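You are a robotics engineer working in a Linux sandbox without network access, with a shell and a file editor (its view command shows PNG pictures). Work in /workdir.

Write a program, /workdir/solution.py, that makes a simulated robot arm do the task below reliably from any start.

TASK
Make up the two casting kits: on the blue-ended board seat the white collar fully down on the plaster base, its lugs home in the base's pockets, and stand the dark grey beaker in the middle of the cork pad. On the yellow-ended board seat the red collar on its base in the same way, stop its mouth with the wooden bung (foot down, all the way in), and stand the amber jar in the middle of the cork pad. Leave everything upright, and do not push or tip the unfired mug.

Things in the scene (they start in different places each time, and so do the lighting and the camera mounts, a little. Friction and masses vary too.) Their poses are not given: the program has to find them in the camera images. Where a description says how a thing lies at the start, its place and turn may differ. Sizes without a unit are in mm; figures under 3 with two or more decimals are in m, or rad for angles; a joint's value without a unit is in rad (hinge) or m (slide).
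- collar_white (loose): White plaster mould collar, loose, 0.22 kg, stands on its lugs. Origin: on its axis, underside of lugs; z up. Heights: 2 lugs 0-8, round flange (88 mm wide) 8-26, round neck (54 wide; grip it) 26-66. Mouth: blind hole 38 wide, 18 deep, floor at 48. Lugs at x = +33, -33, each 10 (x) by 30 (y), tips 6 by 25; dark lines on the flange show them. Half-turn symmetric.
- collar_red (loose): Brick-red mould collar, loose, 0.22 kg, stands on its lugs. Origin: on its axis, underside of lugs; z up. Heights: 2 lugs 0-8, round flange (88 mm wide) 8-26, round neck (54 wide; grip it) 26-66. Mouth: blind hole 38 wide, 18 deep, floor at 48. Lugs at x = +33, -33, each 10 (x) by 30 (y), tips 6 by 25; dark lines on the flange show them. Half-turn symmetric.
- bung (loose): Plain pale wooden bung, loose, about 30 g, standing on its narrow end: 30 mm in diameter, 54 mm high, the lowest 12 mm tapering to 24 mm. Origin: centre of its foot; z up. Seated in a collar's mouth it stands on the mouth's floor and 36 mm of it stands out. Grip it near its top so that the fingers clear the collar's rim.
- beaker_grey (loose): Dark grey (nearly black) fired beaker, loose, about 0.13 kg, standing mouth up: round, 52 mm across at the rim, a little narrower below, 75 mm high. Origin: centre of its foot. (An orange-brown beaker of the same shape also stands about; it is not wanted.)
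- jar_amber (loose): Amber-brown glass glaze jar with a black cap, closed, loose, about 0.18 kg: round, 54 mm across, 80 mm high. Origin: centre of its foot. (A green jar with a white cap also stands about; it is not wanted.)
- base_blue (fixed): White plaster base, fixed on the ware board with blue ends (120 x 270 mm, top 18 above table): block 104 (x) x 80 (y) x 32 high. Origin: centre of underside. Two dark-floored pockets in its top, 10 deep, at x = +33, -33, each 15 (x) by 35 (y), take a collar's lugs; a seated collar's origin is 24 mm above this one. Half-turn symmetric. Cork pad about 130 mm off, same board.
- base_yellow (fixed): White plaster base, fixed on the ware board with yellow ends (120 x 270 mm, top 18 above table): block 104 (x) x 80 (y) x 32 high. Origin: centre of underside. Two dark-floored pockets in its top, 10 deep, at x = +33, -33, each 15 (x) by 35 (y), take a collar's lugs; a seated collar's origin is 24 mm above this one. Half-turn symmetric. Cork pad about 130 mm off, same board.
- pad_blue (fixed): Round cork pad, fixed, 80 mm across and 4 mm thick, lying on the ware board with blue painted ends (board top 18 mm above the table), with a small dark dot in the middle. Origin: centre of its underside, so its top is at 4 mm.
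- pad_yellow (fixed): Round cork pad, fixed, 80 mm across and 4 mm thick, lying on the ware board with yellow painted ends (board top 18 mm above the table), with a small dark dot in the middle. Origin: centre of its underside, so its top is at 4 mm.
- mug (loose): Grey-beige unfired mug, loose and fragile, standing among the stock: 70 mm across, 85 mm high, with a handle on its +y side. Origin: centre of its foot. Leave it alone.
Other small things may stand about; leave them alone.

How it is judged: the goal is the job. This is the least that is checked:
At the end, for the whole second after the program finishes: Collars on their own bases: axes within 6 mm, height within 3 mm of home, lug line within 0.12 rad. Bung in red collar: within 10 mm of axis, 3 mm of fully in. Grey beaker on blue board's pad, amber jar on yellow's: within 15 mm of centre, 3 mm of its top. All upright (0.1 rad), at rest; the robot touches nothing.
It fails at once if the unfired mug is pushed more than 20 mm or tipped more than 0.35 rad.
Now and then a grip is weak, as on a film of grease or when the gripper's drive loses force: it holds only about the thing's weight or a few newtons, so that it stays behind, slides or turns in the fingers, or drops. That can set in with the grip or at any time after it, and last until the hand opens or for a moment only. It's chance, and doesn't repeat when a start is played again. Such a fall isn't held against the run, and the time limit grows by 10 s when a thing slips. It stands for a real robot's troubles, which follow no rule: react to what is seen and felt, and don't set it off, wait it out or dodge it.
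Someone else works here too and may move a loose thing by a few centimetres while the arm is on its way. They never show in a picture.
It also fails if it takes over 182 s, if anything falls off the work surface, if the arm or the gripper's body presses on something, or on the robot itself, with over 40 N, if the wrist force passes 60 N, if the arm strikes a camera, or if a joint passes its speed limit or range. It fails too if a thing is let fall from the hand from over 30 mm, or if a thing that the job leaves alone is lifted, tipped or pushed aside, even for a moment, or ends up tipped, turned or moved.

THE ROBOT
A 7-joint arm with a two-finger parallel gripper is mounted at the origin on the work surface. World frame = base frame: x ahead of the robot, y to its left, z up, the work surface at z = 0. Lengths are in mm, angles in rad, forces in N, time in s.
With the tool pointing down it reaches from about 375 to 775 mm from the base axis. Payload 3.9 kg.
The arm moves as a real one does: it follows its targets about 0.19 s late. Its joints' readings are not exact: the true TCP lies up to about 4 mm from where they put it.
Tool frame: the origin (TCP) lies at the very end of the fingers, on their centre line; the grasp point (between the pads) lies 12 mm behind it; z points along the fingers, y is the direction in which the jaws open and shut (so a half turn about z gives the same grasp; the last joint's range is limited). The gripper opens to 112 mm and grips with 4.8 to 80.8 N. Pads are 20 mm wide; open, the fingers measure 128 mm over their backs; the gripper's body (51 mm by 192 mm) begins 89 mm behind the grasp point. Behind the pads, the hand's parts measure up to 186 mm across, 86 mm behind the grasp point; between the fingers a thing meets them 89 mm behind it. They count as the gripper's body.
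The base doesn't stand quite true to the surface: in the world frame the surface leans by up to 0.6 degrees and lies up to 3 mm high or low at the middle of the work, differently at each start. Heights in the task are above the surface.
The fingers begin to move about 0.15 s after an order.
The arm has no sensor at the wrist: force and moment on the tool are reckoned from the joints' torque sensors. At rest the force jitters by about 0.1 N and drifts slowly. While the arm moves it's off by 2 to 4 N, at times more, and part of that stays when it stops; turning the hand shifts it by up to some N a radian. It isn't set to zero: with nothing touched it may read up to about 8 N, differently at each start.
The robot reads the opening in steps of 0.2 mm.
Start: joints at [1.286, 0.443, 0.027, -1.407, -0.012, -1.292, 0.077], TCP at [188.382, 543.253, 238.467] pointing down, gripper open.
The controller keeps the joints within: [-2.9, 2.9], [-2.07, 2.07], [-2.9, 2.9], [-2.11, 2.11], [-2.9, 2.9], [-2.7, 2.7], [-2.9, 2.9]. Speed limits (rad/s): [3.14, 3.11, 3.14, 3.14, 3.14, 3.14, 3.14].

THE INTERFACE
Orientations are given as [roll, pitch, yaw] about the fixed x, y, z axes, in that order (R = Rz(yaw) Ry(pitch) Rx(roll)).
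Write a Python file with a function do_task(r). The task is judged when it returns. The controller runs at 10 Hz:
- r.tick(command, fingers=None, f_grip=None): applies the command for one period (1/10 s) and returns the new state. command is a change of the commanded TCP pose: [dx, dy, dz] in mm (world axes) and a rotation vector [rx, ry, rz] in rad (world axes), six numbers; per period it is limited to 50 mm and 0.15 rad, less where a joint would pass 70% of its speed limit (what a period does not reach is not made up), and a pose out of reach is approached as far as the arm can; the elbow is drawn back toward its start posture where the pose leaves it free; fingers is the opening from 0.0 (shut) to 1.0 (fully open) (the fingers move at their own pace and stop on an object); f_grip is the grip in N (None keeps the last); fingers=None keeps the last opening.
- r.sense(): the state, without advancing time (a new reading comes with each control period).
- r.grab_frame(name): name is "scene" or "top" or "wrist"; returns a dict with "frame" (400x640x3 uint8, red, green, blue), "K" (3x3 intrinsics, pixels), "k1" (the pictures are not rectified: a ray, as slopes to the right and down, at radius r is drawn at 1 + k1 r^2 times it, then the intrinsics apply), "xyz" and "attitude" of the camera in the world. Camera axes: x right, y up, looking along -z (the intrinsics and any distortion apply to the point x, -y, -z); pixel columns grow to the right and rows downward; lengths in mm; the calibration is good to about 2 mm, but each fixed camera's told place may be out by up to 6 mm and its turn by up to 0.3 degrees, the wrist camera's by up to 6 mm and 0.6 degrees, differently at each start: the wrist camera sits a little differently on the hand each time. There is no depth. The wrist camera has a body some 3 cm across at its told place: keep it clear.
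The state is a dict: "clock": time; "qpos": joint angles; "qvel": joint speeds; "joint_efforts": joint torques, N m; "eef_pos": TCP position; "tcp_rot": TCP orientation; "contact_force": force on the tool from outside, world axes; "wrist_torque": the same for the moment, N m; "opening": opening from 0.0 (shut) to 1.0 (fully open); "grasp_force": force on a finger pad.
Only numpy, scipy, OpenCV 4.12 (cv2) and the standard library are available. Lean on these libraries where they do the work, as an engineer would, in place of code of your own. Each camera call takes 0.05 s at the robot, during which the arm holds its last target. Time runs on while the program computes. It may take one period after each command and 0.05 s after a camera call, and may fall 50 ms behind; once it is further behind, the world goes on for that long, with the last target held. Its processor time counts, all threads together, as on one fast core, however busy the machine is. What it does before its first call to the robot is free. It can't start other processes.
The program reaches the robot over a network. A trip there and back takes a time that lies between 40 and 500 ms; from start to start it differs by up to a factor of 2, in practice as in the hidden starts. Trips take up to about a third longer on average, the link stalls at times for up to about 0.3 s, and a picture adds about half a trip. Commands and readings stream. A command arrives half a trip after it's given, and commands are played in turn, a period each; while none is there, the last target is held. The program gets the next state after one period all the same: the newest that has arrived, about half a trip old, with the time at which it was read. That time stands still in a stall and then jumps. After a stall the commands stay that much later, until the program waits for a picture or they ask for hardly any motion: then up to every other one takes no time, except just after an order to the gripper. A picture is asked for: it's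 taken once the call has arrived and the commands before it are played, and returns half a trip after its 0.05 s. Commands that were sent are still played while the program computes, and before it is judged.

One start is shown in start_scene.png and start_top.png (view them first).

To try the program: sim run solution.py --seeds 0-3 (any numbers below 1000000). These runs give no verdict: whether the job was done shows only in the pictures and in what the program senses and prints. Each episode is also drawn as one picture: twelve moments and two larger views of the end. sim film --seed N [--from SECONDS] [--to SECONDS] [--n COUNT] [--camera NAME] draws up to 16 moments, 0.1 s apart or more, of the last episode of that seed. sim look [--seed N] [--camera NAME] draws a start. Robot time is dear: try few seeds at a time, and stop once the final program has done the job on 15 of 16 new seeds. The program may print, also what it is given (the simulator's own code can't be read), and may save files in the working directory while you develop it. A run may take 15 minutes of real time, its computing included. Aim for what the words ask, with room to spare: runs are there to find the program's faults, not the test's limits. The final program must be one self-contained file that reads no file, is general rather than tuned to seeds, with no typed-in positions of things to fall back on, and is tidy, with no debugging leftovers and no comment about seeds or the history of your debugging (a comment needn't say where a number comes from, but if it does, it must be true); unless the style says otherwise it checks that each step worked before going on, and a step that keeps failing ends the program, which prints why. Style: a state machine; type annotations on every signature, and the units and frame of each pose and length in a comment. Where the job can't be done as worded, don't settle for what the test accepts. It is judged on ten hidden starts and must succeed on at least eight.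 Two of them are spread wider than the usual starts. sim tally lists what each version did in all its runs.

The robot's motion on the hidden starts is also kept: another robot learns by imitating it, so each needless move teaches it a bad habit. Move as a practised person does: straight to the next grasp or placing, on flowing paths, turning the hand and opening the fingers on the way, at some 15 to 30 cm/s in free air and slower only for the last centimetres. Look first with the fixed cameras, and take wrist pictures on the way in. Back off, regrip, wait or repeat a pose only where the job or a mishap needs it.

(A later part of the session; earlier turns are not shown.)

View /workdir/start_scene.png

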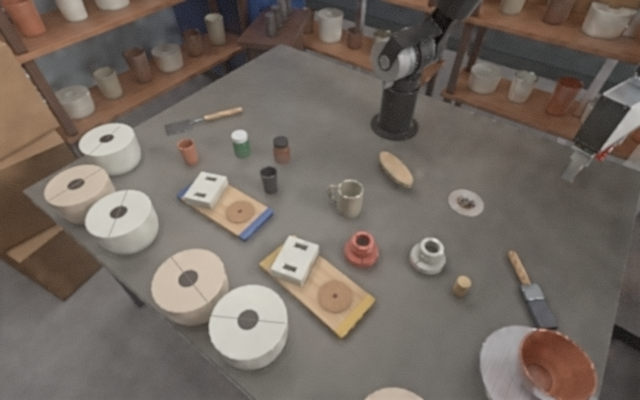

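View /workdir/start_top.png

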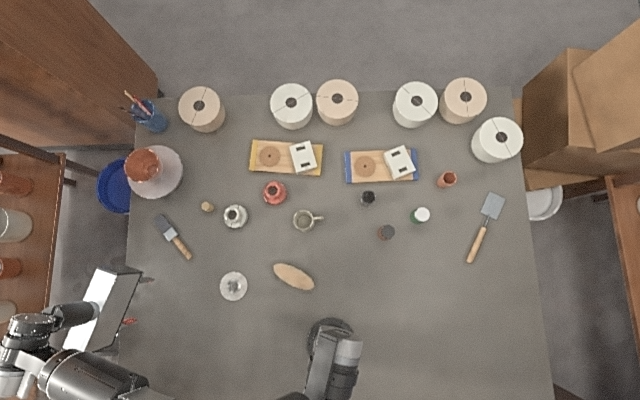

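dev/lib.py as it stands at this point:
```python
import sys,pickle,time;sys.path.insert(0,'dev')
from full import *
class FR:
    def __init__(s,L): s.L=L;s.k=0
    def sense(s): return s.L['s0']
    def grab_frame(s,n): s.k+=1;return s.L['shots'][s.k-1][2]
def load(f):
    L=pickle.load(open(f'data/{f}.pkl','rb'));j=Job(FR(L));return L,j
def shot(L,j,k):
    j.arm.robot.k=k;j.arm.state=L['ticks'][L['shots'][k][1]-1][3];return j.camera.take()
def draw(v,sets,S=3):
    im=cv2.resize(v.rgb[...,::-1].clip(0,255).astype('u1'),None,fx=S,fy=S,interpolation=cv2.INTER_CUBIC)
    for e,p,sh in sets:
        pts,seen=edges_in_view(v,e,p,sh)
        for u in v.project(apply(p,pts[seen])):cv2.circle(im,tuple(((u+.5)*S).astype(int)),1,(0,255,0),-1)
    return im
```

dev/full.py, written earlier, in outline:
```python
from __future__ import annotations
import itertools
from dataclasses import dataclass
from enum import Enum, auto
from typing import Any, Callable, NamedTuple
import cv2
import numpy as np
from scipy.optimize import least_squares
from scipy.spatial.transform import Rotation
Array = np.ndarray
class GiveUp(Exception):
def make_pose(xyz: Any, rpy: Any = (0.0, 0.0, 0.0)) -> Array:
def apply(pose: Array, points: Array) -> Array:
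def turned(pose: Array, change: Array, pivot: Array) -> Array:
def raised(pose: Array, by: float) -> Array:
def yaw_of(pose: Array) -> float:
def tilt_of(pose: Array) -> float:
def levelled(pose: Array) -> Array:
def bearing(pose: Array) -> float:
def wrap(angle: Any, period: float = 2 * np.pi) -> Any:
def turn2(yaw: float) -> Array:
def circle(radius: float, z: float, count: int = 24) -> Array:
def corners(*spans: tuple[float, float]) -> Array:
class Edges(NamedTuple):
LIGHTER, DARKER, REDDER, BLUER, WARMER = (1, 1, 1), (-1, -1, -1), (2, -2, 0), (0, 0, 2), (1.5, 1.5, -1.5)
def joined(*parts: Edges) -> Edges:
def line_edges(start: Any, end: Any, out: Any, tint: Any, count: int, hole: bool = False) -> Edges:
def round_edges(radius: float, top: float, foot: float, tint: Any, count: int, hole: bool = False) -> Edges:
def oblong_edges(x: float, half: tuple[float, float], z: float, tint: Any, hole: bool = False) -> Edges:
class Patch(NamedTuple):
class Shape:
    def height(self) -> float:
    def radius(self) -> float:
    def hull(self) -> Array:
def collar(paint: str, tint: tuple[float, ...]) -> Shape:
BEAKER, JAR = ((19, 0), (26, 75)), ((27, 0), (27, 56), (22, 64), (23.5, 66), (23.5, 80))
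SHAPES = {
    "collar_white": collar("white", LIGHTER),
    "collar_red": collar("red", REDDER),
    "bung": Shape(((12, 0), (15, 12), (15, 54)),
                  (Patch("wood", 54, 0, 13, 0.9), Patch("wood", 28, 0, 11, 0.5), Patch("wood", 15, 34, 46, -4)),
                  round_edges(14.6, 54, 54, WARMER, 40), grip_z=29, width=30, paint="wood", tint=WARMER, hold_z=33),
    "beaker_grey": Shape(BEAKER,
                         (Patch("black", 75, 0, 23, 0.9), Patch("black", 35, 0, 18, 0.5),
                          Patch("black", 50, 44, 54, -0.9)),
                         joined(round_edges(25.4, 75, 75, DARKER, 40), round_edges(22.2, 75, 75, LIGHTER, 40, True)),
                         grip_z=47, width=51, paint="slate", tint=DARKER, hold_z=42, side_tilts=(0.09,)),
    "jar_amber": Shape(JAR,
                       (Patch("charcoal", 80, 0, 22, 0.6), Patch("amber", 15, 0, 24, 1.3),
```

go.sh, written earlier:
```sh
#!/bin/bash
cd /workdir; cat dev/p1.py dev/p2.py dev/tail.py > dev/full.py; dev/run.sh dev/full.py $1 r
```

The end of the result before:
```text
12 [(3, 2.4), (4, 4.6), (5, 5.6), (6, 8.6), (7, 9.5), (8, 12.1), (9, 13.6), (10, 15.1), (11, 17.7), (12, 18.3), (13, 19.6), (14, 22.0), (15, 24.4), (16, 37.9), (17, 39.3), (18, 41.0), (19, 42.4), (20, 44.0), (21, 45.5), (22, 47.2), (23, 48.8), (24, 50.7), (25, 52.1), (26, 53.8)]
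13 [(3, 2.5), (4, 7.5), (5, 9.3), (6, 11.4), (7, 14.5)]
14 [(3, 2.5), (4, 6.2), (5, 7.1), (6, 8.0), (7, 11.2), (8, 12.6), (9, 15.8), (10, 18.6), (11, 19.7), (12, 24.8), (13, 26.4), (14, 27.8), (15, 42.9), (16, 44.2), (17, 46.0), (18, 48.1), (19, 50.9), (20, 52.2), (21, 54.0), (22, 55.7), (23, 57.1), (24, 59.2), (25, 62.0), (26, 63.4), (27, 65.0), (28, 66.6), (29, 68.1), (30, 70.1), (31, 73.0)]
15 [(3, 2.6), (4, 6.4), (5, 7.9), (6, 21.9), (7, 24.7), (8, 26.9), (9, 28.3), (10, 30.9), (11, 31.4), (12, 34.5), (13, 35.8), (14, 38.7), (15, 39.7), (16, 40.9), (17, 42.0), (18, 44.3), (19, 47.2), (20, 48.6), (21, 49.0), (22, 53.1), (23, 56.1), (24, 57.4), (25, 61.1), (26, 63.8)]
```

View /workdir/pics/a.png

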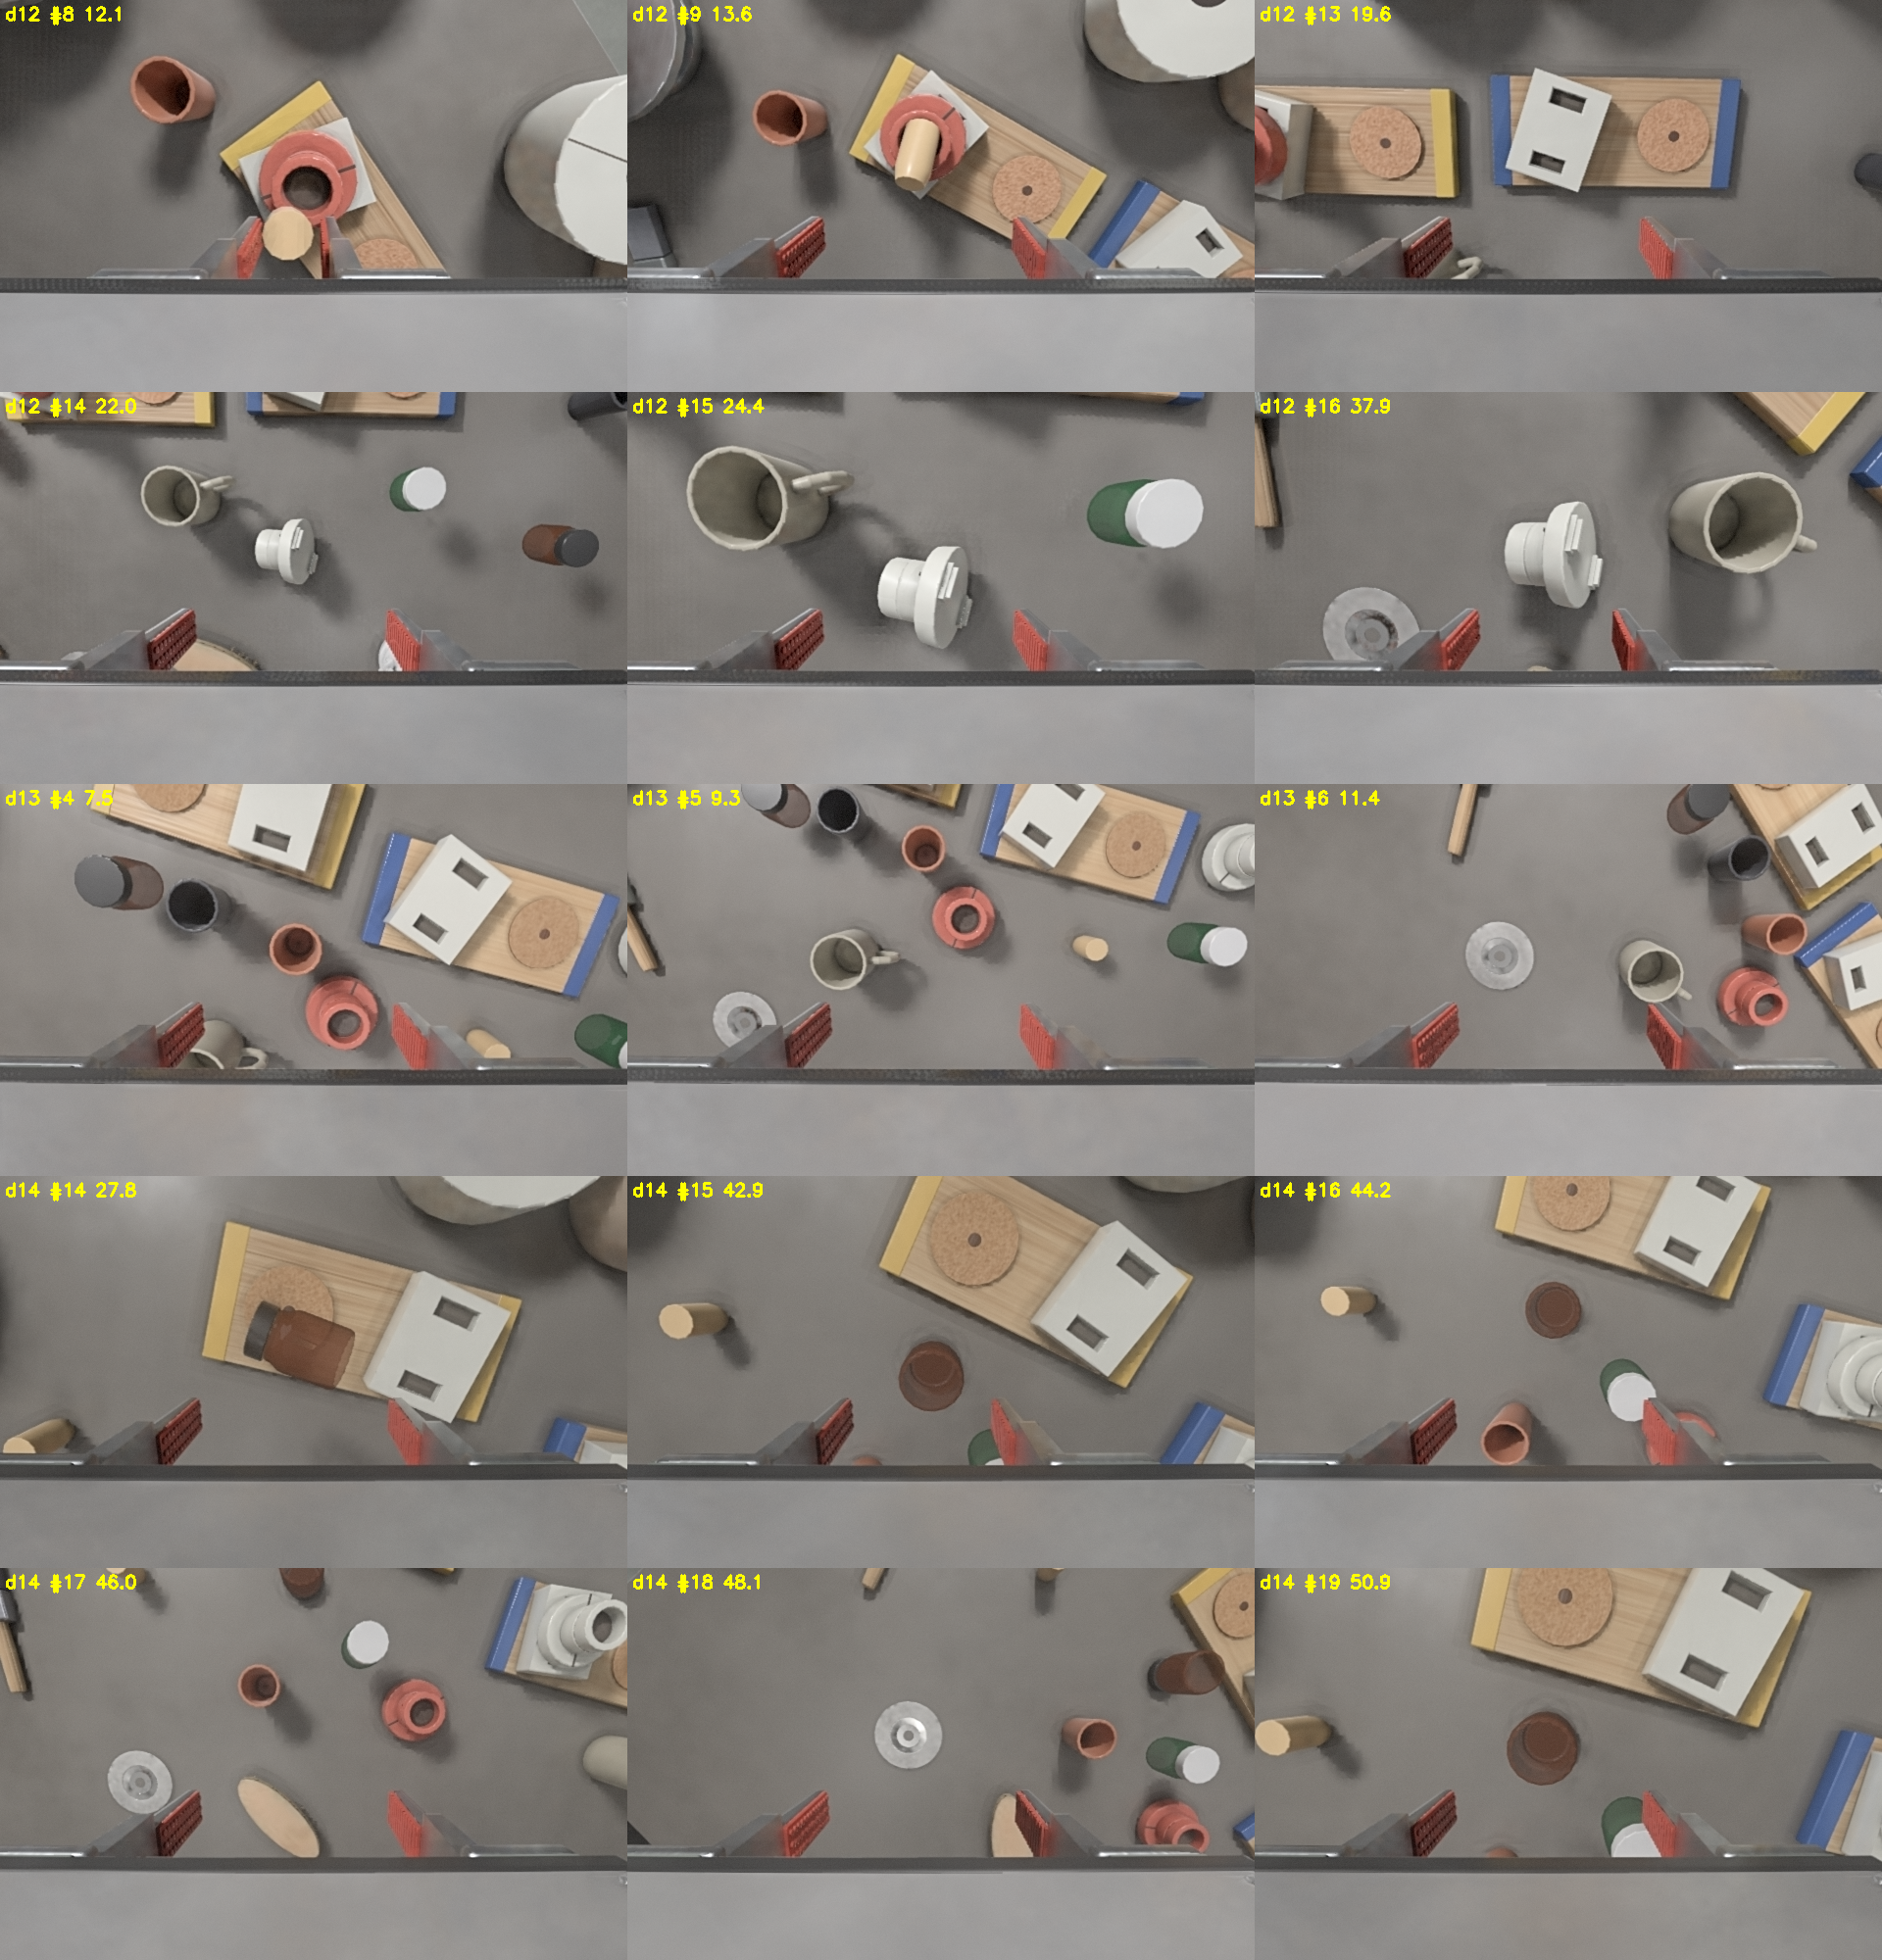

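```bash
cd /workdir; cat > dev/t11.py <<'E'
from lib import *
import full,glob
full.DEBUG=lambda *a:None
# beaker model variants
C=[]
for f in sorted(glob.glob('data/[rd]*.pkl')):
    f=f[5:-4];L,j=load(f)
    for i,a in L['notes']:
        if a[0]=='aim' and a[1]=='beaker_grey':
            k=max(k for k,s in enumerate(L['shots']) if s[1]<=i and s[0]=='wrist');C.append((f,shot(L,j,k)[0],make_pose(a[3])))
    if f=='d13':
        for k in(4,5,6):
            v=shot(L,j,k)[0];g=Grid((500,250),200,3.);sc,xy=g.peak(g.match([v],SHAPES['beaker_grey'],2.,g.distance(0)<0));print(sc,xy);C.append((f,v,make_pose((*xy,2))))
sh=SHAPES['beaker_grey']
for nm,e in dict(now=sh.edges,inner=round_edges(22.2,75,75,LIGHTER,48,True),outer=round_edges(25.4,75,75,DARKER,48),outerb=round_edges(25.4,75,75,(-3,-1,2),48),
   b=joined(round_edges(25.4,75,75,(-3,-1,2),32),round_edges(22.2,75,75,LIGHTER,48,True)),c=joined(round_edges(25.6,75,75,(-3,-1,2),24),round_edges(22.3,75,75,(2,2,2),56,True))).items():
    r=[fit_edges(v,e,p,(4,4,2,.003,.003,1e-4),9,sh) for f,v,p in C];print(nm,np.array([f.support for f in r]),'\n    ',np.array([f.pose[2,3]-c[2][2,3] for f,c in zip(r,C)]).round(1))
ims=[]
for (f,v,p),ft in list(zip(C,r))[:15]:
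    im=draw(v,[(e,ft.pose,sh)],4);ims.append(cv2.getRectSubPix(im,(380,380),tuple((v.project(p[:3,3]+[0,0,60])*4).tolist())))
cv2.imwrite('pics/a.png',np.vstack([np.hstack(ims[i:i+5]) for i in range(0,15,5)]))
# corners only
for f in('r3','r4','r5','r6','d12','d14','d15'):
    L,j=load(f)
    for i,a in L['notes']:
        if a[0]=='in_hand':ih=a[1]
        if a[0]=='site' and a[1] and not a[2]:
            k=max(k for k,s in enumerate(L['shots']) if s[1]<=i and s[0]=='wrist');v,tcp=shot(L,j,k)
            v.cover(v.clear,apply(tcp@make_pose(ih,(np.pi,0,0)),SHAPES['collar_red'].hull),3)
            b=min(j.world.bases.values(),key=lambda b:np.linalg.norm(b.pose[:2,3]-a[4][:2]))
            ft=fit_edges(v,BASE_EDGES,b.pose,(6,6,4,.002,.002,.06),18);print(f,b.pose[:3,3]-a[4],round(yaw_of(b.pose)-a[5],3),'->',ft.pose[:3,3]-a[4],round(yaw_of(ft.pose)-a[5],3),np.round(ft[1:],2))
E
python3 dev/t11.py
```

View /workdir/pics/a.png

```text
1.1632554195821285 [519. 221.]
1.1439912132918835 [519. 221.]
1.0632879137992859 [519. 221.]
now [0.91 0.76 0.8  0.6  0.47 0.59 0.94 0.66 0.93 0.83 0.91 0.81 0.77 0.7  0.84 0.68 0.96 0.83 0.84] 
     [  0.1  -0.3   0.4  -2.9 -14.3  -4.4   0.2  -0.8   0.2   0.    0.    0.3   0.2  -0.2  -0.4  -0.3  -0.2  -0.   -0.4]
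inner [1.   0.85 0.93 0.96 1.   0.96 0.92 0.82 0.94 0.88 0.96 0.93 0.88 0.98 0.91 0.97 0.97 0.95 0.88] 
     [-1.7 -0.9 -1.3 -2.8 -1.9 -4.8 -1.1 -0.7 -0.4 -1.8 -1.3 -1.5 -1.3 -1.6 -0.9 -1.5 -1.6 -1.1 -1.9]
outer [0.92 0.73 0.81 0.73 0.71 0.58 1.   0.66 0.88 0.88 0.92 0.8  0.57 0.56 0.65 0.69 0.93 0.9  0.88] 
     [  3.2   0.8   2.8  -7.8 -11.3  -6.3   0.7   4.4   0.7   1.6   1.7   1.    0.8  -6.9  -0.6  -1.2   0.5   1.2   1.5]
outerb [0.92 0.77 0.81 0.71 0.69 0.62 1.   0.65 0.9  0.9  0.92 0.82 0.62 0.69 0.84 0.72 0.97 0.9  0.94] 
     [  3.2   0.7   2.9  -7.  -10.6  -2.6   0.8   1.2   0.5   1.5   1.7   0.4   0.8  -3.6 -11.6  -0.7   0.4   1.3   1.4]
b [0.89 0.75 0.85 0.68 0.71 0.66 0.94 0.69 0.95 0.87 0.92 0.81 0.83 0.77 0.86 0.72 0.96 0.86 0.86] 
     [-0.6 -0.8 -0.1 -2.2 -4.6 -3.   0.1 -0.9 -0.1 -0.9 -0.4 -0.2 -0.5 -0.8 -0.3 -0.8 -0.6 -0.1 -0.6]
c [0.91 0.8  0.88 0.72 0.81 0.72 0.94 0.79 0.9  0.87 0.94 0.83 0.83 0.78 0.91 0.74 0.98 0.93 0.87] 
     [-2.3 -2.1 -1.4 -3.5 -4.1 -6.6 -1.6 -2.6 -1.2 -2.3 -2.  -1.3 -1.1 -2.  -1.7 -1.8 -2.3 -1.5 -2.1]
r3 [ 0.88 -3.21  0.16] 0.022 -> [0.01 0.03 0.46] 0.002 [0.39 0.95]
r3 [ 2.51 -3.21 -0.35] -0.03 -> [ 0.1  0.1 -0.5] -0.002 [0.49 0.93]
r4 [-8.39 -5.39 -1.81] -0.039 -> [-0.   -0.05  0.44] -0.001 [0.47 0.99]
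r4 [-5.82 -5.3  -3.65] -0.047 -> [-0.03  0.04 -0.58] -0.0 [0.37 0.98]
r5 [ 0.9  -5.21 -2.61] 0.013 -> [ 0.02 -0.05  0.04] -0.001 [0.26 0.92]
r5 [-0.47 -3.12 -1.85] 0.001 -> [-0.05 -0.11  0.36] 0.001 [0.36 0.98]
r6 [ 1.27 -4.43 -1.78] -0.008 -> [-0.03  0.03 -0.77] -0.0 [0.45 0.99]
r6 [ 0.45 -2.89 -2.24] -0.027 -> [ 0.01 -0.01 -0.14] -0.001 [0.5 1. ]
d12 [ 3.35 -3.37 -1.01] -0.019 -> [-0.19  0.13  0.96] -0.001 [0.26 0.9 ]
d12 [ 0.   -2.7  -3.16] -0.057 -> [-0.01 -0.05  0.36] 0.001 [0.47 0.94]
d14 [-1.82  3.16 -1.47] -0.038 -> [ 0.   -0.   -0.14] 0.0 [0.52 0.95]
d15 [-3.08  4.15  1.11] 0.018 -> [-0.04  0.45  2.55] 0.004 [0.41 0.95]
d15 [ 0.82 -0.79 -0.12] -0.025 -> [ 0.03  0.45 -0.12] 0.0 [0.53 0.88]
```

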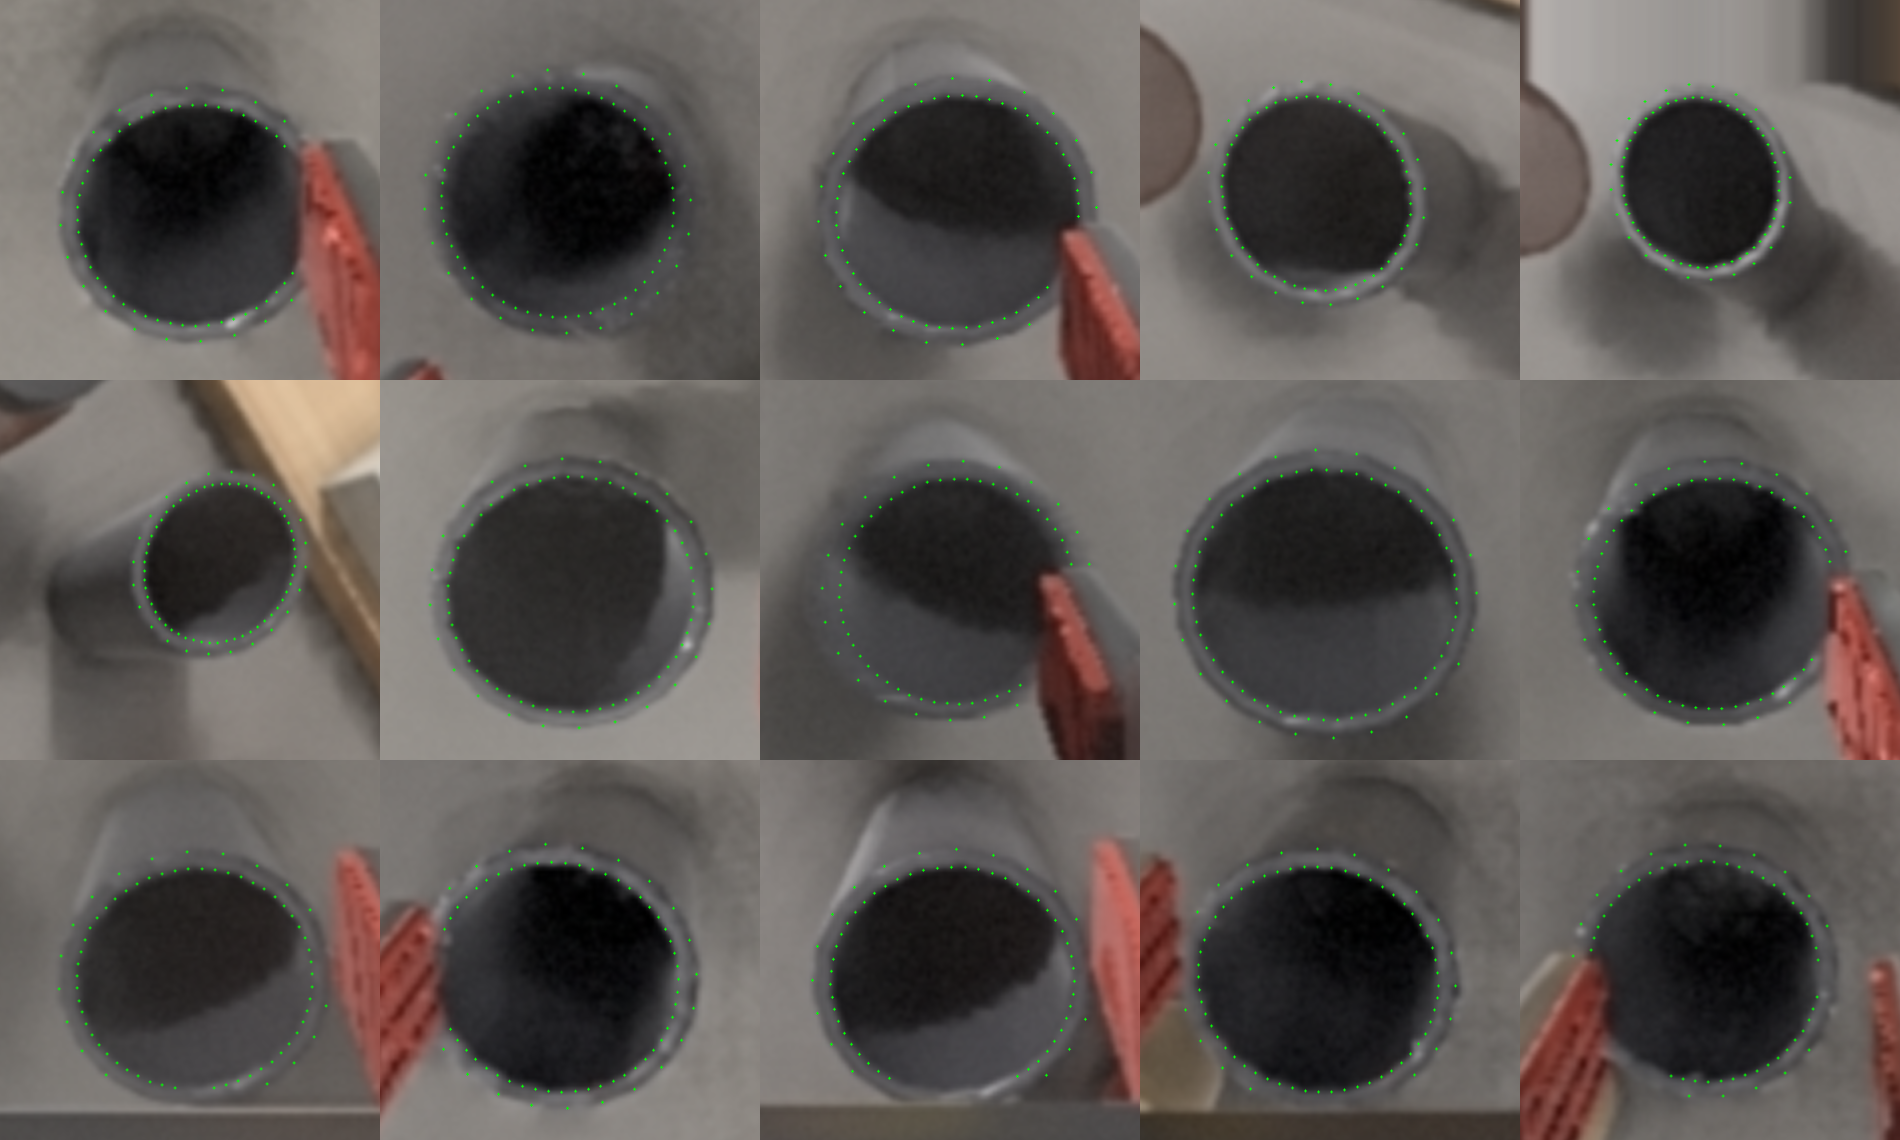

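```bash
cd /workdir && wc dev/p1.py dev/p2.py && cat dev/p1.py
```

```bash
cd /workdir && sed -n 1,480p dev/p2.py
```

```bash
cd /workdir && sed -n '481,$p' dev/p2.py; cat dev/tail.py dev/drop.py dev/go.sh
```

```text
  534  3725 28366 dev/p1.py
 1064  6520 54911 dev/p2.py
 1598 10245 83277 total
"""Make up the two casting kits: seat both collars, stop the red one, stand the beaker and the jar on their pads.

The fixed cameras find everything roughly, the wrist camera measures each thing and each place on the way in, and a
state machine carries the things over one by one, checking every step.

Lengths are in mm, angles in rad, forces in N. A pose is a 4x4 matrix, in the world frame (the robot's base frame)
unless its comment says otherwise. A thing's own frame has its origin under its foot and z up its axis. The tool
frame has its origin at the finger tips (TCP), z along the fingers, y along the jaws' travel and x toward the camera.
"""
from __future__ import annotations

import itertools
from dataclasses import dataclass
from enum import Enum, auto
from typing import Any, Callable, NamedTuple

import cv2
import numpy as np
from scipy.optimize import least_squares
from scipy.spatial.transform import Rotation

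cv2.setNumThreads(1)
Array = np.ndarray


class GiveUp(Exception):
    """The job cannot go on; the message says why."""


# ---------------------------------------------------------------------------------------------------- geometry

def make_pose(xyz: Any, rpy: Any = (0.0, 0.0, 0.0)) -> Array:
    """Pose from a position (mm) and roll, pitch, yaw (rad), in whichever frame these are given."""
    pose = np.eye(4)
    pose[:3, :3] = Rotation.from_euler("xyz", rpy).as_matrix()
    pose[:3, 3] = xyz
    return pose


def apply(pose: Array, points: Array) -> Array:
    """Points (..., 3; mm) taken from the pose's own frame into its parent frame."""
    return points @ pose[:3, :3].T + pose[:3, 3]


def turned(pose: Array, change: Array, pivot: Array) -> Array:
    """The pose turned by the rotation vector change[3:] about pivot and shifted by change[:3] (parent frame)."""
    motion = np.eye(4)
    motion[:3, :3] = cv2.Rodrigues(np.asarray(change[3:], float))[0]
    motion[:3, 3] = pivot - motion[:3, :3] @ pivot + change[:3]
    return motion @ pose


def raised(pose: Array, by: float) -> Array:
    """The pose moved up by so many mm along its parent's z."""
    return make_pose((0, 0, by)) @ pose


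def yaw_of(pose: Array) -> float:
    """Heading (rad) of the pose's x axis about its parent's z."""
    return float(np.arctan2(pose[1, 0], pose[0, 0]))


def tilt_of(pose: Array) -> float:
    """Angle (rad) between the pose's z axis and its parent's."""
    return float(np.arccos(np.clip(pose[2, 2], -1, 1)))


def levelled(pose: Array) -> Array:
    """The pose turned about its own origin, by the least angle, so that its z axis points up."""
    axis = np.cross(pose[:3, 2], (0, 0, 1))
    return turned(pose, np.r_[0, 0, 0, axis * tilt_of(pose) / max(np.linalg.norm(axis), 1e-9)], pose[:3, 3])


def bearing(pose: Array) -> float:
    """Direction (rad) of the pose's origin from the robot's base."""
    return float(np.arctan2(pose[1, 3], pose[0, 3]))


def wrap(angle: Any, period: float = 2 * np.pi) -> Any:
    """The angle (rad) brought within half a period of zero."""
    return (angle + period / 2) % period - period / 2


def turn2(yaw: float) -> Array:
    """2x2 rotation by yaw (rad)."""
    return np.array([[np.cos(yaw), -np.sin(yaw)], [np.sin(yaw), np.cos(yaw)]])


def circle(radius: float, z: float, count: int = 24) -> Array:
    """Points (mm, own frame) on a level circle about the z axis."""
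    angles = np.linspace(0, 2 * np.pi, count, endpoint=False)
    return np.c_[radius * np.cos(angles), radius * np.sin(angles), np.full(count, z)]


def corners(*spans: tuple[float, float]) -> Array:
    """Corners (mm) of the box with the given x, y and z spans."""
    return np.array(list(itertools.product(*spans)), float)


# ------------------------------------------------------------------------------------------------------ models

class Edges(NamedTuple):
    """Points on a body's visible edges, one row each (mm, the body's own frame)."""
    points: Array
    along: Array   # direction of the edge
    out: Array     # direction from the body across the edge
    foot: Array    # z at which the edge shows instead when the wall below it faces the camera
    tint: Array    # RGB weights under which the body is brighter than what lies beyond the edge
    hole: Array    # whether it is the edge of a hole


LIGHTER, DARKER, REDDER, BLUER, WARMER = (1, 1, 1), (-1, -1, -1), (2, -2, 0), (0, 0, 2), (1.5, 1.5, -1.5)


def joined(*parts: Edges) -> Edges:
    return Edges(*(np.concatenate(column) for column in zip(*parts)))


def line_edges(start: Any, end: Any, out: Any, tint: Any, count: int, hole: bool = False) -> Edges:
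    """A straight edge from start to end (mm, own frame)."""
    points = np.linspace(start, end, count)
    along = (points[-1] - points[0]) / np.linalg.norm(points[-1] - points[0])
    return Edges(points, np.tile(along, (count, 1)), np.tile(out, (count, 1)), points[:, 2],
                 np.tile(tint, (count, 1)), np.full(count, hole))


def round_edges(radius: float, top: float, foot: float, tint: Any, count: int, hole: bool = False) -> Edges:
    """The outline of a round wall that runs from z = foot to z = top (mm, own frame)."""
    radial = circle(1.0, 0.0, count)
    return Edges(circle(radius, top, count), np.cross((0, 0, 1), radial), -radial if hole else radial,
                 np.full(count, float(foot)), np.tile(tint, (count, 1)), np.full(count, hole))


def oblong_edges(x: float, half: tuple[float, float], z: float, tint: Any, hole: bool = False) -> Edges:
    """The rim of a level oblong centred at (x, 0, z) with the given half sizes (mm, own frame)."""
    sides = []
    for axis, sign in itertools.product((0, 1), (-1, 1)):
        out, span = np.eye(3)[axis] * sign, np.eye(3)[1 - axis] * (half[1 - axis] - 3)
        middle = np.array([x, 0, z]) + out * half[axis]
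        sides.append(line_edges(middle - span, middle + span, -out if hole else out, tint,
                                int(half[1 - axis] / 2) + 1, hole))
    return joined(*sides)


class Patch(NamedTuple):
    """A level ring about a thing's axis that should (weight > 0) or should not show a paint (mm, own frame)."""
    paint: str
    z: float
    inner: float
    outer: float
    weight: float


@dataclass(frozen=True)
class Shape:
    """How a round thing looks and is held (mm, own frame)."""
    profile: tuple[tuple[float, float], ...]   # radius and z, from foot to top
    patches: tuple[Patch, ...]                 # for finding it upright
    edges: Edges | None = None                 # for measuring it upright
    grip_z: float = 0.0                        # height of the TCP when it is gripped upright
    width: float = 0.0                         # between the pads
    lugs: bool = False
    paint: str = ""                            # of its side, for finding it lying down
    tint: tuple[float, ...] = LIGHTER          # of its outline against the table
    hold_z: float = 0.0                        # where along its axis it is gripped lying down
    side_tilts: tuple[float, ...] = (0.0,)     # rad: how far its axis may point up when it lies

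    @property
    def height(self) -> float:
        return self.profile[-1][1]

    @property
    def radius(self) -> float:
        return max(radius for radius, _ in self.profile)

    @property
    def hull(self) -> Array:
        """Points (mm, own frame) whose convex hull holds the thing."""
        return np.vstack([circle(radius, z) for radius, z in self.profile])


def collar(paint: str, tint: tuple[float, ...]) -> Shape:
    return Shape(((42, 8), (43, 26), (27, 26), (27, 66)),
                 (Patch(paint, 26, 30, 42, 0.8), Patch(paint, 66, 20, 26, 0.4), Patch(paint, 60, 0, 13, -0.6),
                  Patch("dark", 60, 0, 13, 0.3), Patch(paint, 15, 58, 68, -0.7)),
                 joined(round_edges(42, 26, 8, tint, 60), round_edges(18.5, 66, 50, (2, 0, 0), 48, hole=True)),
                 grip_z=36, width=54, lugs=True, paint=paint, tint=tint, hold_z=48, side_tilts=(-0.38, 0.0))


BEAKER, JAR = ((19, 0), (26, 75)), ((27, 0), (27, 56), (22, 64), (23.5, 66), (23.5, 80))
SHAPES = {
    "collar_white": collar("white", LIGHTER),
    "collar_red": collar("red", REDDER),
    "bung": Shape(((12, 0), (15, 12), (15, 54)),
                  (Patch("wood", 54, 0, 13, 0.9), Patch("wood", 28, 0, 11, 0.5), Patch("wood", 15, 34, 46, -4)),
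                  round_edges(14.6, 54, 54, WARMER, 40), grip_z=29, width=30, paint="wood", tint=WARMER, hold_z=33),
    "beaker_grey": Shape(BEAKER,
                         (Patch("black", 75, 0, 23, 0.9), Patch("black", 35, 0, 18, 0.5),
                          Patch("black", 50, 44, 54, -0.9)),
                         joined(round_edges(25.4, 75, 75, DARKER, 40), round_edges(22.2, 75, 75, LIGHTER, 40, True)),
                         grip_z=47, width=51, paint="slate", tint=DARKER, hold_z=42, side_tilts=(0.09,)),
    "jar_amber": Shape(JAR,
                       (Patch("charcoal", 80, 0, 22, 0.6), Patch("amber", 15, 0, 24, 1.3),
                        Patch("black", 15, 0, 24, -0.5), Patch("amber", 80, 0, 20, -0.8)),
                       joined(round_edges(23.4, 80, 80, DARKER, 48), round_edges(26, 60, 0, (1, -1, -1), 32)),
                       grip_z=45, width=53, paint="amber", tint=(0, -1.5, -1.5), hold_z=40),
    "beaker_orange": Shape(BEAKER, (Patch("orange", 75, 0, 24, 1), Patch("orange", 30, 0, 19, 1),
                                    Patch("orange", 45, 44, 54, -1), Patch("red", 30, 0, 30, -0.5))),
    "jar_green": Shape(JAR, (Patch("white", 80, 0, 22, 0.6), Patch("green", 15, 0, 24, 1.2),
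                             Patch("white", 60, 42, 52, -0.5))),
    "mug": Shape(((35, 0), (35, 85)), (Patch("beige", 85, 0, 33, 0.8), Patch("beige", 35, 0, 32, 0.8),
                                       Patch("beige", 50, 58, 68, -0.8), Patch("white", 30, 0, 30, -0.4))),
}
MUG_HANDLE = 28.0                # mm that it may stand out, on any side

BOARD_TOP = 18.0                 # mm above the surface
BOARD_HALF = (60.0, 135.0)       # mm, board frame
BASE_HEIGHT, PAD_HEIGHT = 32.0, 4.0   # mm above the board
SEAT_Z = 24.0                    # mm: a seated collar's origin in the base's frame
MOUTH_FLOOR = 48.0               # mm, collar frame
BASE_EDGES = joined(oblong_edges(0, (52, 40), BASE_HEIGHT, BLUER),
                    *(oblong_edges(x, (7.5, 17.5), BASE_HEIGHT, LIGHTER, hole=True) for x in (-33, 33)))
PAD_EDGES = round_edges(5.9, PAD_HEIGHT, PAD_HEIGHT, LIGHTER, 24, hole=True)   # the dot in its middle

FULL_OPENING = 112.0             # mm
# What the wrist camera sees of the open hand (mm, tool frame): the red pads' outlines and the body's near edge.
FINGER_EDGES = joined(*(part for side in (-1, 1) for part in (
    line_edges((-6, side * 56, -2.0), (6, side * 56, -2.0), (0, -side, 0), REDDER, 10),
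    line_edges((8.5, side * 60, -5), (8.5, side * 60, -44), (1, 0, 0), REDDER, 12),
    line_edges((-8.5, side * 56, -4), (-8.5, side * 56, -20), (-1, 0, 0), REDDER, 8))))
BODY_EDGE = line_edges((23.9, -50, -104.8), (23.9, 70, -104.8), (1, 0, 0), DARKER, 20)


# ------------------------------------------------------------------------------------------------------ vision

def ramp(value: Array, zero: float, one: float) -> Array:
    return np.clip((value - zero) / (one - zero), 0, 1)


def band(value: Array, a: float, b: float, c: float, d: float) -> Array:
    return np.minimum(ramp(value, a, b), ramp(value, d, c))


def glare(brightness: Array) -> Array:
    """How many times brighter than usual the table is round each pixel."""
    small = np.clip(brightness[::4, ::4] * 100, 100, 255).astype(np.uint8)
    return cv2.resize(cv2.medianBlur(small, 25), brightness.shape[::-1]).astype(np.float32) / 100


# How well a pixel matches each paint (0..1), from hue (degrees), saturation, and brightness relative to the table.
PAINTS: dict[str, Callable[[Array, Array, Array], Array]] = {
    "red": lambda h, s, v: band(h, -20, -10, 8, 14) * ramp(s, 0.22, 0.38) * ramp(v, 0.5, 0.8),
    "orange": lambda h, s, v: band(h, 5, 11, 22, 28) * ramp(s, 0.3, 0.45) * ramp(v, 0.6, 1.0),
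    "amber": lambda h, s, v: band(h, -10, 2, 26, 36) * ramp(s, 0.08, 0.24) * ramp(v, 1.5, 1.2),
    "wood": lambda h, s, v: band(h, 16, 23, 38, 44) * ramp(s, 0.13, 0.22) * ramp(v, 0.8, 1.15),
    "yellow": lambda h, s, v: band(h, 36, 43, 60, 70) * ramp(s, 0.22, 0.36),
    "blue": lambda h, s, v: band(h, 195, 210, 240, 255) * ramp(s, 0.2, 0.4),
    "green": lambda h, s, v: band(h, 90, 110, 160, 180) * ramp(s, 0.12, 0.3),
    "white": lambda h, s, v: ramp(v, 1.1, 1.45) * ramp(s, 0.16, 0.08),
    "beige": lambda h, s, v: band(h, 25, 40, 80, 100) * band(s, 0.04, 0.09, 0.25, 0.35),
    "black": lambda h, s, v: ramp(v, 0.7, 0.42) * ramp(s * v, 0.16, 0.1),
    "dark": lambda h, s, v: ramp(v, 1.0, 0.65),
    "charcoal": lambda h, s, v: ramp(v, 1.0, 0.72) * ramp(s, 0.22, 0.12),
    "slate": lambda h, s, v: band(h, 190, 205, 270, 290) * band(s, 0.02, 0.07, 0.35, 0.45) * ramp(v, 1.05, 0.85),
    "anything": lambda h, s, v: np.maximum.reduce([ramp(v / glare(v), 1.1, 1.25), ramp(s * v, 0.1, 0.18),
                                                   ramp(v, 0.5, 0.4)]),
}


def camera_pose(shot: dict) -> Array:
    """The camera's told pose, with its axes turned to x right, y down, z ahead."""
    return make_pose(shot["xyz"], shot["attitude"]) @ np.diag([1.0, -1.0, -1.0, 1.0])


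class View:
    """A picture with its camera's pose; `clear` marks the pixels that the hand does not hide."""

    def __init__(self, shot: dict, pose: Array | None = None) -> None:
        self.rgb = cv2.GaussianBlur(shot["frame"].astype(np.float32), (0, 0), 0.6)
        self.lens, self.k1 = np.asarray(shot["K"]), shot["k1"]
        self.pose = camera_pose(shot) if pose is None else pose
        self.clear = np.ones(self.rgb.shape[:2], np.uint8)
        self._hsv: tuple[Array, ...] | None = None
        self._paints: dict[str, Array] = {}

    def project(self, points: Array) -> Array:
        """Pixels (column, row) of points (..., 3; mm, world frame)."""
        local = (points - self.pose[:3, 3]) @ self.pose[:3, :3]
        slopes = local[..., :2] / np.maximum(local[..., 2:], 1.0)
        radius2 = np.minimum(slopes[..., :1] ** 2 + slopes[..., 1:] ** 2, 4.0)
        return slopes * (1 + self.k1 * radius2) * np.diag(self.lens)[:2] + self.lens[:2, 2]

    def shows(self, pixels: Array) -> Array:
        """Whether each of the pixels (n, 2) lies in the picture and is not hidden."""
        return sample(self.clear, pixels[None], cv2.INTER_NEAREST)[0] > 0

    def cover(self, mask: Array, points: Array, margin: int) -> None:
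        """Zero the outline of the convex body with these points (mm, world frame), and margin pixels more, in mask."""
        outline = cv2.convexHull(np.round(self.project(points)).astype(np.int32))
        cv2.fillConvexPoly(mask, outline, 0)
        cv2.polylines(mask, [outline], True, 0, 2 * margin + 1)

    def paint(self, name: str) -> Array:
        """The match with a paint, pixel by pixel; the grey table serves as the white balance."""
        if self._hsv is None:
            pixels = self.project(WORK_AREA)
            colours = sample(self.rgb, pixels[self.shows(pixels)][None])[0]
            table = np.median(colours[np.ptp(colours, axis=1) <= 0.2 * colours.max(axis=1)], axis=0)
            hue, saturation, value = cv2.split(cv2.cvtColor(self.rgb / table, cv2.COLOR_RGB2HSV))
            self._hsv = (np.where(hue > 300, hue - 360, hue), saturation, value)
        if name not in self._paints:
            self._paints[name] = PAINTS[name](*self._hsv) * self.clear
        return self._paints[name]


def sample(image: Array, pixels: Array, mode: int = cv2.INTER_LINEAR, border: int = cv2.BORDER_CONSTANT) -> Array:
    """The image's values at pixels (rows, columns, 2); by default zero outside it."""
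    return cv2.remap(image, pixels.astype(np.float32), None, mode, borderMode=border)


class Grid:
    """Places on the table (xy: mm, world frame) onto which pictures are projected at chosen heights."""

    def __init__(self, centre: Any, half: Any, step: float) -> None:
        low, high = np.subtract(centre, half), np.add(centre, half)
        self.step = step
        self.xy = np.stack(np.meshgrid(*(np.arange(a, b + step / 2, step) for a, b in zip(low, high)),
                                       indexing="ij"), axis=-1)
        self._pixels: dict[tuple[View, float], Array] = {}

    def level(self, view: View, image: Array, z: float) -> Array:
        """What an image of that view shows at each place, at height z (mm, world frame)."""
        if (view, z) not in self._pixels:
            self._pixels[view, z] = view.project(np.dstack([self.xy, np.full(self.xy.shape[:2], z)]))
        return sample(image, self._pixels[view, z])

    def paint(self, views: list[View], name: str, z: float) -> Array:
        return sum(self.level(view, view.paint(name), z) for view in views) / len(views)

    def offsets(self, reach: float) -> Array:
        """Offsets (mm) of the cells of a kernel with that reach (mm) from its centre."""
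        cells = int(reach / self.step) + 1
        return np.stack(np.mgrid[-cells:cells + 1, -cells:cells + 1], axis=-1) * self.step

    def ring(self, inner: float, outer: float) -> Array:
        """Kernel that averages over a ring (radii in mm)."""
        radius = np.linalg.norm(self.offsets(outer), axis=-1)
        kernel = ramp(abs(radius - (outer + inner) / 2 * (inner > 0)) - (outer - inner) / (2 if inner else 1),
                      self.step / 2, -self.step / 2)
        return kernel / kernel.sum()

    def oblongs(self, centre: Any, half: Any, yaw: float, reach: float) -> Array:
        """Kernel that averages over the oblongs at plus and minus centre (mm, in a frame turned by yaw)."""
        beyond = abs(abs(self.offsets(reach) @ turn2(yaw)) - centre) - half
        kernel = ramp(beyond, self.step / 2, -self.step / 2).prod(axis=-1)
        return kernel / kernel.sum()

    def distance(self, xy: Array) -> Array:
        return np.linalg.norm(self.xy - xy, axis=-1)

    def peak(self, scores: Array, allowed: Any = True) -> tuple[float, Array]:
        """The best allowed score and its place (mm, world frame)."""
        scores = np.where(allowed, scores, -np.inf)
        cell = np.unravel_index(np.argmax(scores), scores.shape)
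        return float(scores[cell]), self.xy[cell]

    def match(self, views: list[View], shape: Shape, z: float, boards: Array) -> Array:
        """Score for the shape standing at each place with its foot at height z (mm, world frame).

        Paint round the thing counts against it only where all views show it, and not at the places marked as boards.
        """
        scores = np.zeros(self.xy.shape[:2])
        for patch in shape.patches:
            layers = [self.level(view, view.paint(patch.paint), z + patch.z) for view in views]
            layer = np.min(layers, axis=0) * ~boards if patch.inner > shape.radius else np.mean(layers, axis=0)
            scores += patch.weight * cv2.filter2D(layer, -1, self.ring(patch.inner, patch.outer))
        return scores


WORK_CENTRE, WORK_HALF = (500.0, 0.0), (380.0, 660.0)   # mm, world frame: the table within the arm's reach
WORK_AREA = np.insert(Grid(WORK_CENTRE, (300, 600), 12.0).xy.reshape(-1, 2), 2, 0.0, axis=1)


def find_board(views: list[View], colour: str) -> tuple[Array, Array, Array]:
    """Rough poses of the board with ends of that colour, of its base and of its pad."""
    yaws = np.arange(-np.pi / 2, np.pi / 2, np.pi / 36)
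    grid = Grid(WORK_CENTRE, WORK_HALF, 8.0)
    ends, wood = grid.paint(views, colour, BOARD_TOP), grid.paint(views, "wood", BOARD_TOP)
    score, centre, heading = max(
        (grid.peak(cv2.filter2D(ends, -1, grid.oblongs((0, 125), (60, 10), yaw, 150))
                   + cv2.filter2D(wood, -1, grid.oblongs((0, 0), (60, 115), yaw, 150))) + (yaw,) for yaw in yaws),
        key=lambda found: found[0])
    grid = Grid(centre, 150, 3.0)
    white, near = grid.paint(views, "white", BOARD_TOP + BASE_HEIGHT), grid.distance(centre) < 90
    base_score, base, base_yaw = max(
        (grid.peak(cv2.filter2D(white, -1, 1.4 * grid.oblongs((0, 0), (52, 40), yaw, 66)
                                - grid.oblongs((33, 0), (7, 17), yaw, 66)), near) + (yaw,) for yaw in yaws),
        key=lambda found: found[0])
    if score < 0.4 or base_score < 0.3:
        raise GiveUp(f"the {colour}-ended board and its base are not to be seen")
    grid = Grid(2 * centre - base, 80, 2.0)
    light = sum(grid.level(view, view.rgb[..., 0], BOARD_TOP + PAD_HEIGHT) for view in views)
    dark_disc_with_dot = sum(sign * cv2.filter2D(light, -1, grid.ring(inner, outer))
                             for sign, inner, outer in ((1, 42, 48), (-1, 30, 38), (1, 8, 14), (-1, 0, 4)))
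    _, pad = grid.peak(dark_disc_with_dot, grid.distance(2 * centre - base) < 25)
    return (make_pose((*centre, 0), (0, 0, heading)), make_pose((*base, BOARD_TOP), (0, 0, base_yaw)),
            make_pose((*pad, BOARD_TOP)))


class Fit(NamedTuple):
    pose: Array
    seen: float      # share of the edges that is in view
    support: float   # share of those in view that the picture bears out


def unobscured(view: View, points: Array, pose: Array, shape: Shape) -> Array:
    """Whether the thing's own top leaves each of its points (mm, own frame) in the camera's sight."""
    eye = apply(np.linalg.inv(pose), view.pose[:3, 3])
    crossing = points + (eye - points) * ((shape.height - points[:, 2]) / (eye[2] - points[:, 2]))[:, None]
    return (points[:, 2] >= shape.height) | (np.hypot(*crossing[:, :2].T) > shape.profile[-1][0] + 1.5)


def edges_in_view(view: View, edges: Edges, pose: Array, shape: Shape | None) -> tuple[Array, Array]:
    """The edge points (mm, own frame) of a body at that pose as this camera meets them, and which of them it sees."""
    points = edges.points.copy()
    facing = ((apply(np.linalg.inv(pose), view.pose[:3, 3]) - points) * edges.out).sum(axis=1) > 0
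    points[facing, 2] = edges.foot[facing]
    seen = view.shows(view.project(apply(pose, points)))
    if shape is not None:
        seen &= edges.hole | unobscured(view, points, pose, shape)
    return points, seen


def fit_edges(view: View, edges: Edges, guess: Array, spread: Any, reach: float, shape: Shape | None = None,
              pivot: Array | None = None) -> Fit:
    """Adjust a body's pose until its edges lie on those in the picture.

    spread: how far the guess may be out (3 x mm, then 3 x rad about pivot; world axes). reach: the same in pixels.
    """
    pivot = guess[:3, 3] if pivot is None else pivot
    spread, change, step = np.asarray(spread, float), np.zeros(6), 0.25
    across = np.arange(-reach - 4, reach + 4 + step, step)
    for stage, slack in enumerate((2.5, 1.5, 1.0)):
        pose = turned(guess, change * spread, pivot)
        points, seen = edges_in_view(view, edges, pose, shape)
        if seen.sum() < 12:
            return Fit(guess, 0.0, 0.0)
        points = points[seen]
        pixels = view.project(apply(pose, points))
        tangent = view.project(apply(pose, points + edges.along[seen])) - pixels
        normal = tangent[:, ::-1] * (1, -1) / np.linalg.norm(tangent, axis=1, keepdims=True)
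        normal *= np.sign(((view.project(apply(pose, points + edges.out[seen])) - pixels) * normal).sum(1))[:, None]
        profile = sample(view.rgb, pixels[:, None] + across[:, None] * normal[:, None], cv2.INTER_CUBIC,
                         cv2.BORDER_REPLICATE)
        drop = ((profile[:, :-6] - profile[:, 6:]) * edges.tint[seen][:, None]).sum(axis=2)
        offsets, rows = across[3:-3], np.arange(len(points))
        strength = np.clip(drop, 0, None) / (np.clip(drop, 0, None) + 40)
        expected = np.zeros(len(points))
        if stage == 0:   # the shift in the picture that most edges agree on
            shifts = np.mgrid[-reach:reach + 0.1, -reach:reach + 0.1].reshape(2, -1).T
            moves = shifts[np.hypot(*shifts.T) <= reach] @ normal.T
            expected = moves[strength[rows, np.round((moves - offsets[0]) / step).astype(int)].sum(axis=1).argmax()]
        crest = (drop >= np.roll(drop, 1, axis=1)) & (drop > np.roll(drop, -1, axis=1))
        merit = crest * strength * np.exp(-0.5 * ((offsets - expected[:, None]) / slack) ** 2)
        best = merit.argmax(axis=1)
        weight = strength[rows, best] * (merit[rows, best] > 0.02)
        targets = pixels + normal * offsets[best][:, None]

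        def misses(trial: Array) -> Array:
            return ((view.project(apply(turned(guess, trial * spread, pivot), points)) - targets) * normal).sum(axis=1)

        change = least_squares(lambda trial: np.r_[misses(trial) * weight * 2, trial], change,
                               loss="soft_l1", ftol=1e-3, max_nfev=8).x
    support = np.mean((abs(misses(change)) < 1.0) & (weight > 0.2))
    return Fit(turned(guess, change * spread, pivot), float(seen.mean()), float(support))


def outline_edges(shape: Shape, eye: Array) -> Edges:
    """The outline of a round thing in any attitude, as seen from the point eye (mm, own frame)."""
    parts, up = [], np.array([0.0, 0.0, 1.0])
    rims = [(*shape.profile[0], -1), (*shape.profile[-1], 1)]
    for (r0, z0), (r1, z1) in itertools.pairwise(shape.profile):
        if z0 == z1:
            rims.append((r0, z0, 1))
        elif z1 - z0 > 5:
            for side in (-1, 1):
                angle = np.arctan2(eye[1], eye[0]) + side * np.arccos(min(r0 / np.hypot(*eye[:2]), 1))
                out = np.array([np.cos(angle), np.sin(angle), 0])
                parts.append(line_edges(r0 * out + (z0 + 1) * up, r1 * out + (z1 - 1) * up, out, shape.tint,
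                                        int((z1 - z0) / 2.5)))
    for radius, z, facing in rims:
        rim = round_edges(radius, z, z, shape.tint, 48)
        sight = (eye - rim.points) / np.linalg.norm(eye - rim.points, axis=1, keepdims=True)
        outlined = -np.sign(sight[:, 2] * facing) * (sight * rim.out).sum(axis=1) > 0.4
        parts.append(Edges(*(column[outlined] for column in rim._replace(out=rim.out + facing * up))))
    return joined(*parts)


def fit_fallen(view: View, shape: Shape, guess: Array, reach: float) -> Fit:
    """Measure a thing that lies on its side near the guessed pose, searching reach pixels round it."""
    fit = Fit(guess, 0.0, 0.0)
    for pixels in (reach, 2):
        edges = outline_edges(shape, apply(np.linalg.inv(fit.pose), view.pose[:3, 3]))
        fit = fit_edges(view, edges, fit.pose, (4, 4, 1, 0.02, 0.02, 0.15), pixels,
                        pivot=apply(fit.pose, np.array([0, 0, shape.height / 2])))
    return fit


def find_lug_line(view: View, pose: Array, shape: Shape) -> tuple[float, float]:
    """Angle (rad, in the given collar frame) of the dark lines on the flange, and how plainly they show (0..1)."""
    angles = np.radians(np.arange(360.0))
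    radii = np.arange(30.0, 42.5, 1.5)[:, None]
    light, seen = [], True
    for aside in (0.0, -4.0, 4.0):   # mm beside the line
        points = np.dstack([radii * np.cos(angles + aside / radii), radii * np.sin(angles + aside / radii),
                            np.full((len(radii), 360), 26.0)]).reshape(-1, 3)
        pixels = view.project(apply(pose, points))
        seen = seen & view.shows(pixels) & unobscured(view, points, pose, shape)
        light.append(sample(view.rgb[..., 0], pixels[None])[0] + 1)
    darkness = (np.clip(1 - light[0] / np.minimum(light[1], light[2]), 0, 0.6) * seen).reshape(-1, 180)
    score = darkness.sum(axis=0) / (seen.reshape(-1, 180).sum(axis=0) + 3)
    around = np.argmax(score) + np.arange(-4, 5)
    return float(np.radians(np.average(around, weights=score[around % 180] + 1e-9))), float(score.max())


def calibrate_mount(shot: dict, told: Array) -> Array:
    """The wrist camera's true pose (tool frame), from its told one and from how the fully open hand appears."""
    view = View(shot, told)
    spread = (3, 3, 3, 0.005, 0.005, 0.005)
    rough = fit_edges(view, FINGER_EDGES, np.eye(4), spread, 16, pivot=told[:3, 3])
    fit = fit_edges(view, joined(FINGER_EDGES, BODY_EDGE), rough.pose, spread, 1, pivot=told[:3, 3])
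    if fit.support < 0.4:
        raise GiveUp("the wrist camera does not show the fingers")
    return np.linalg.inv(fit.pose) @ told
```

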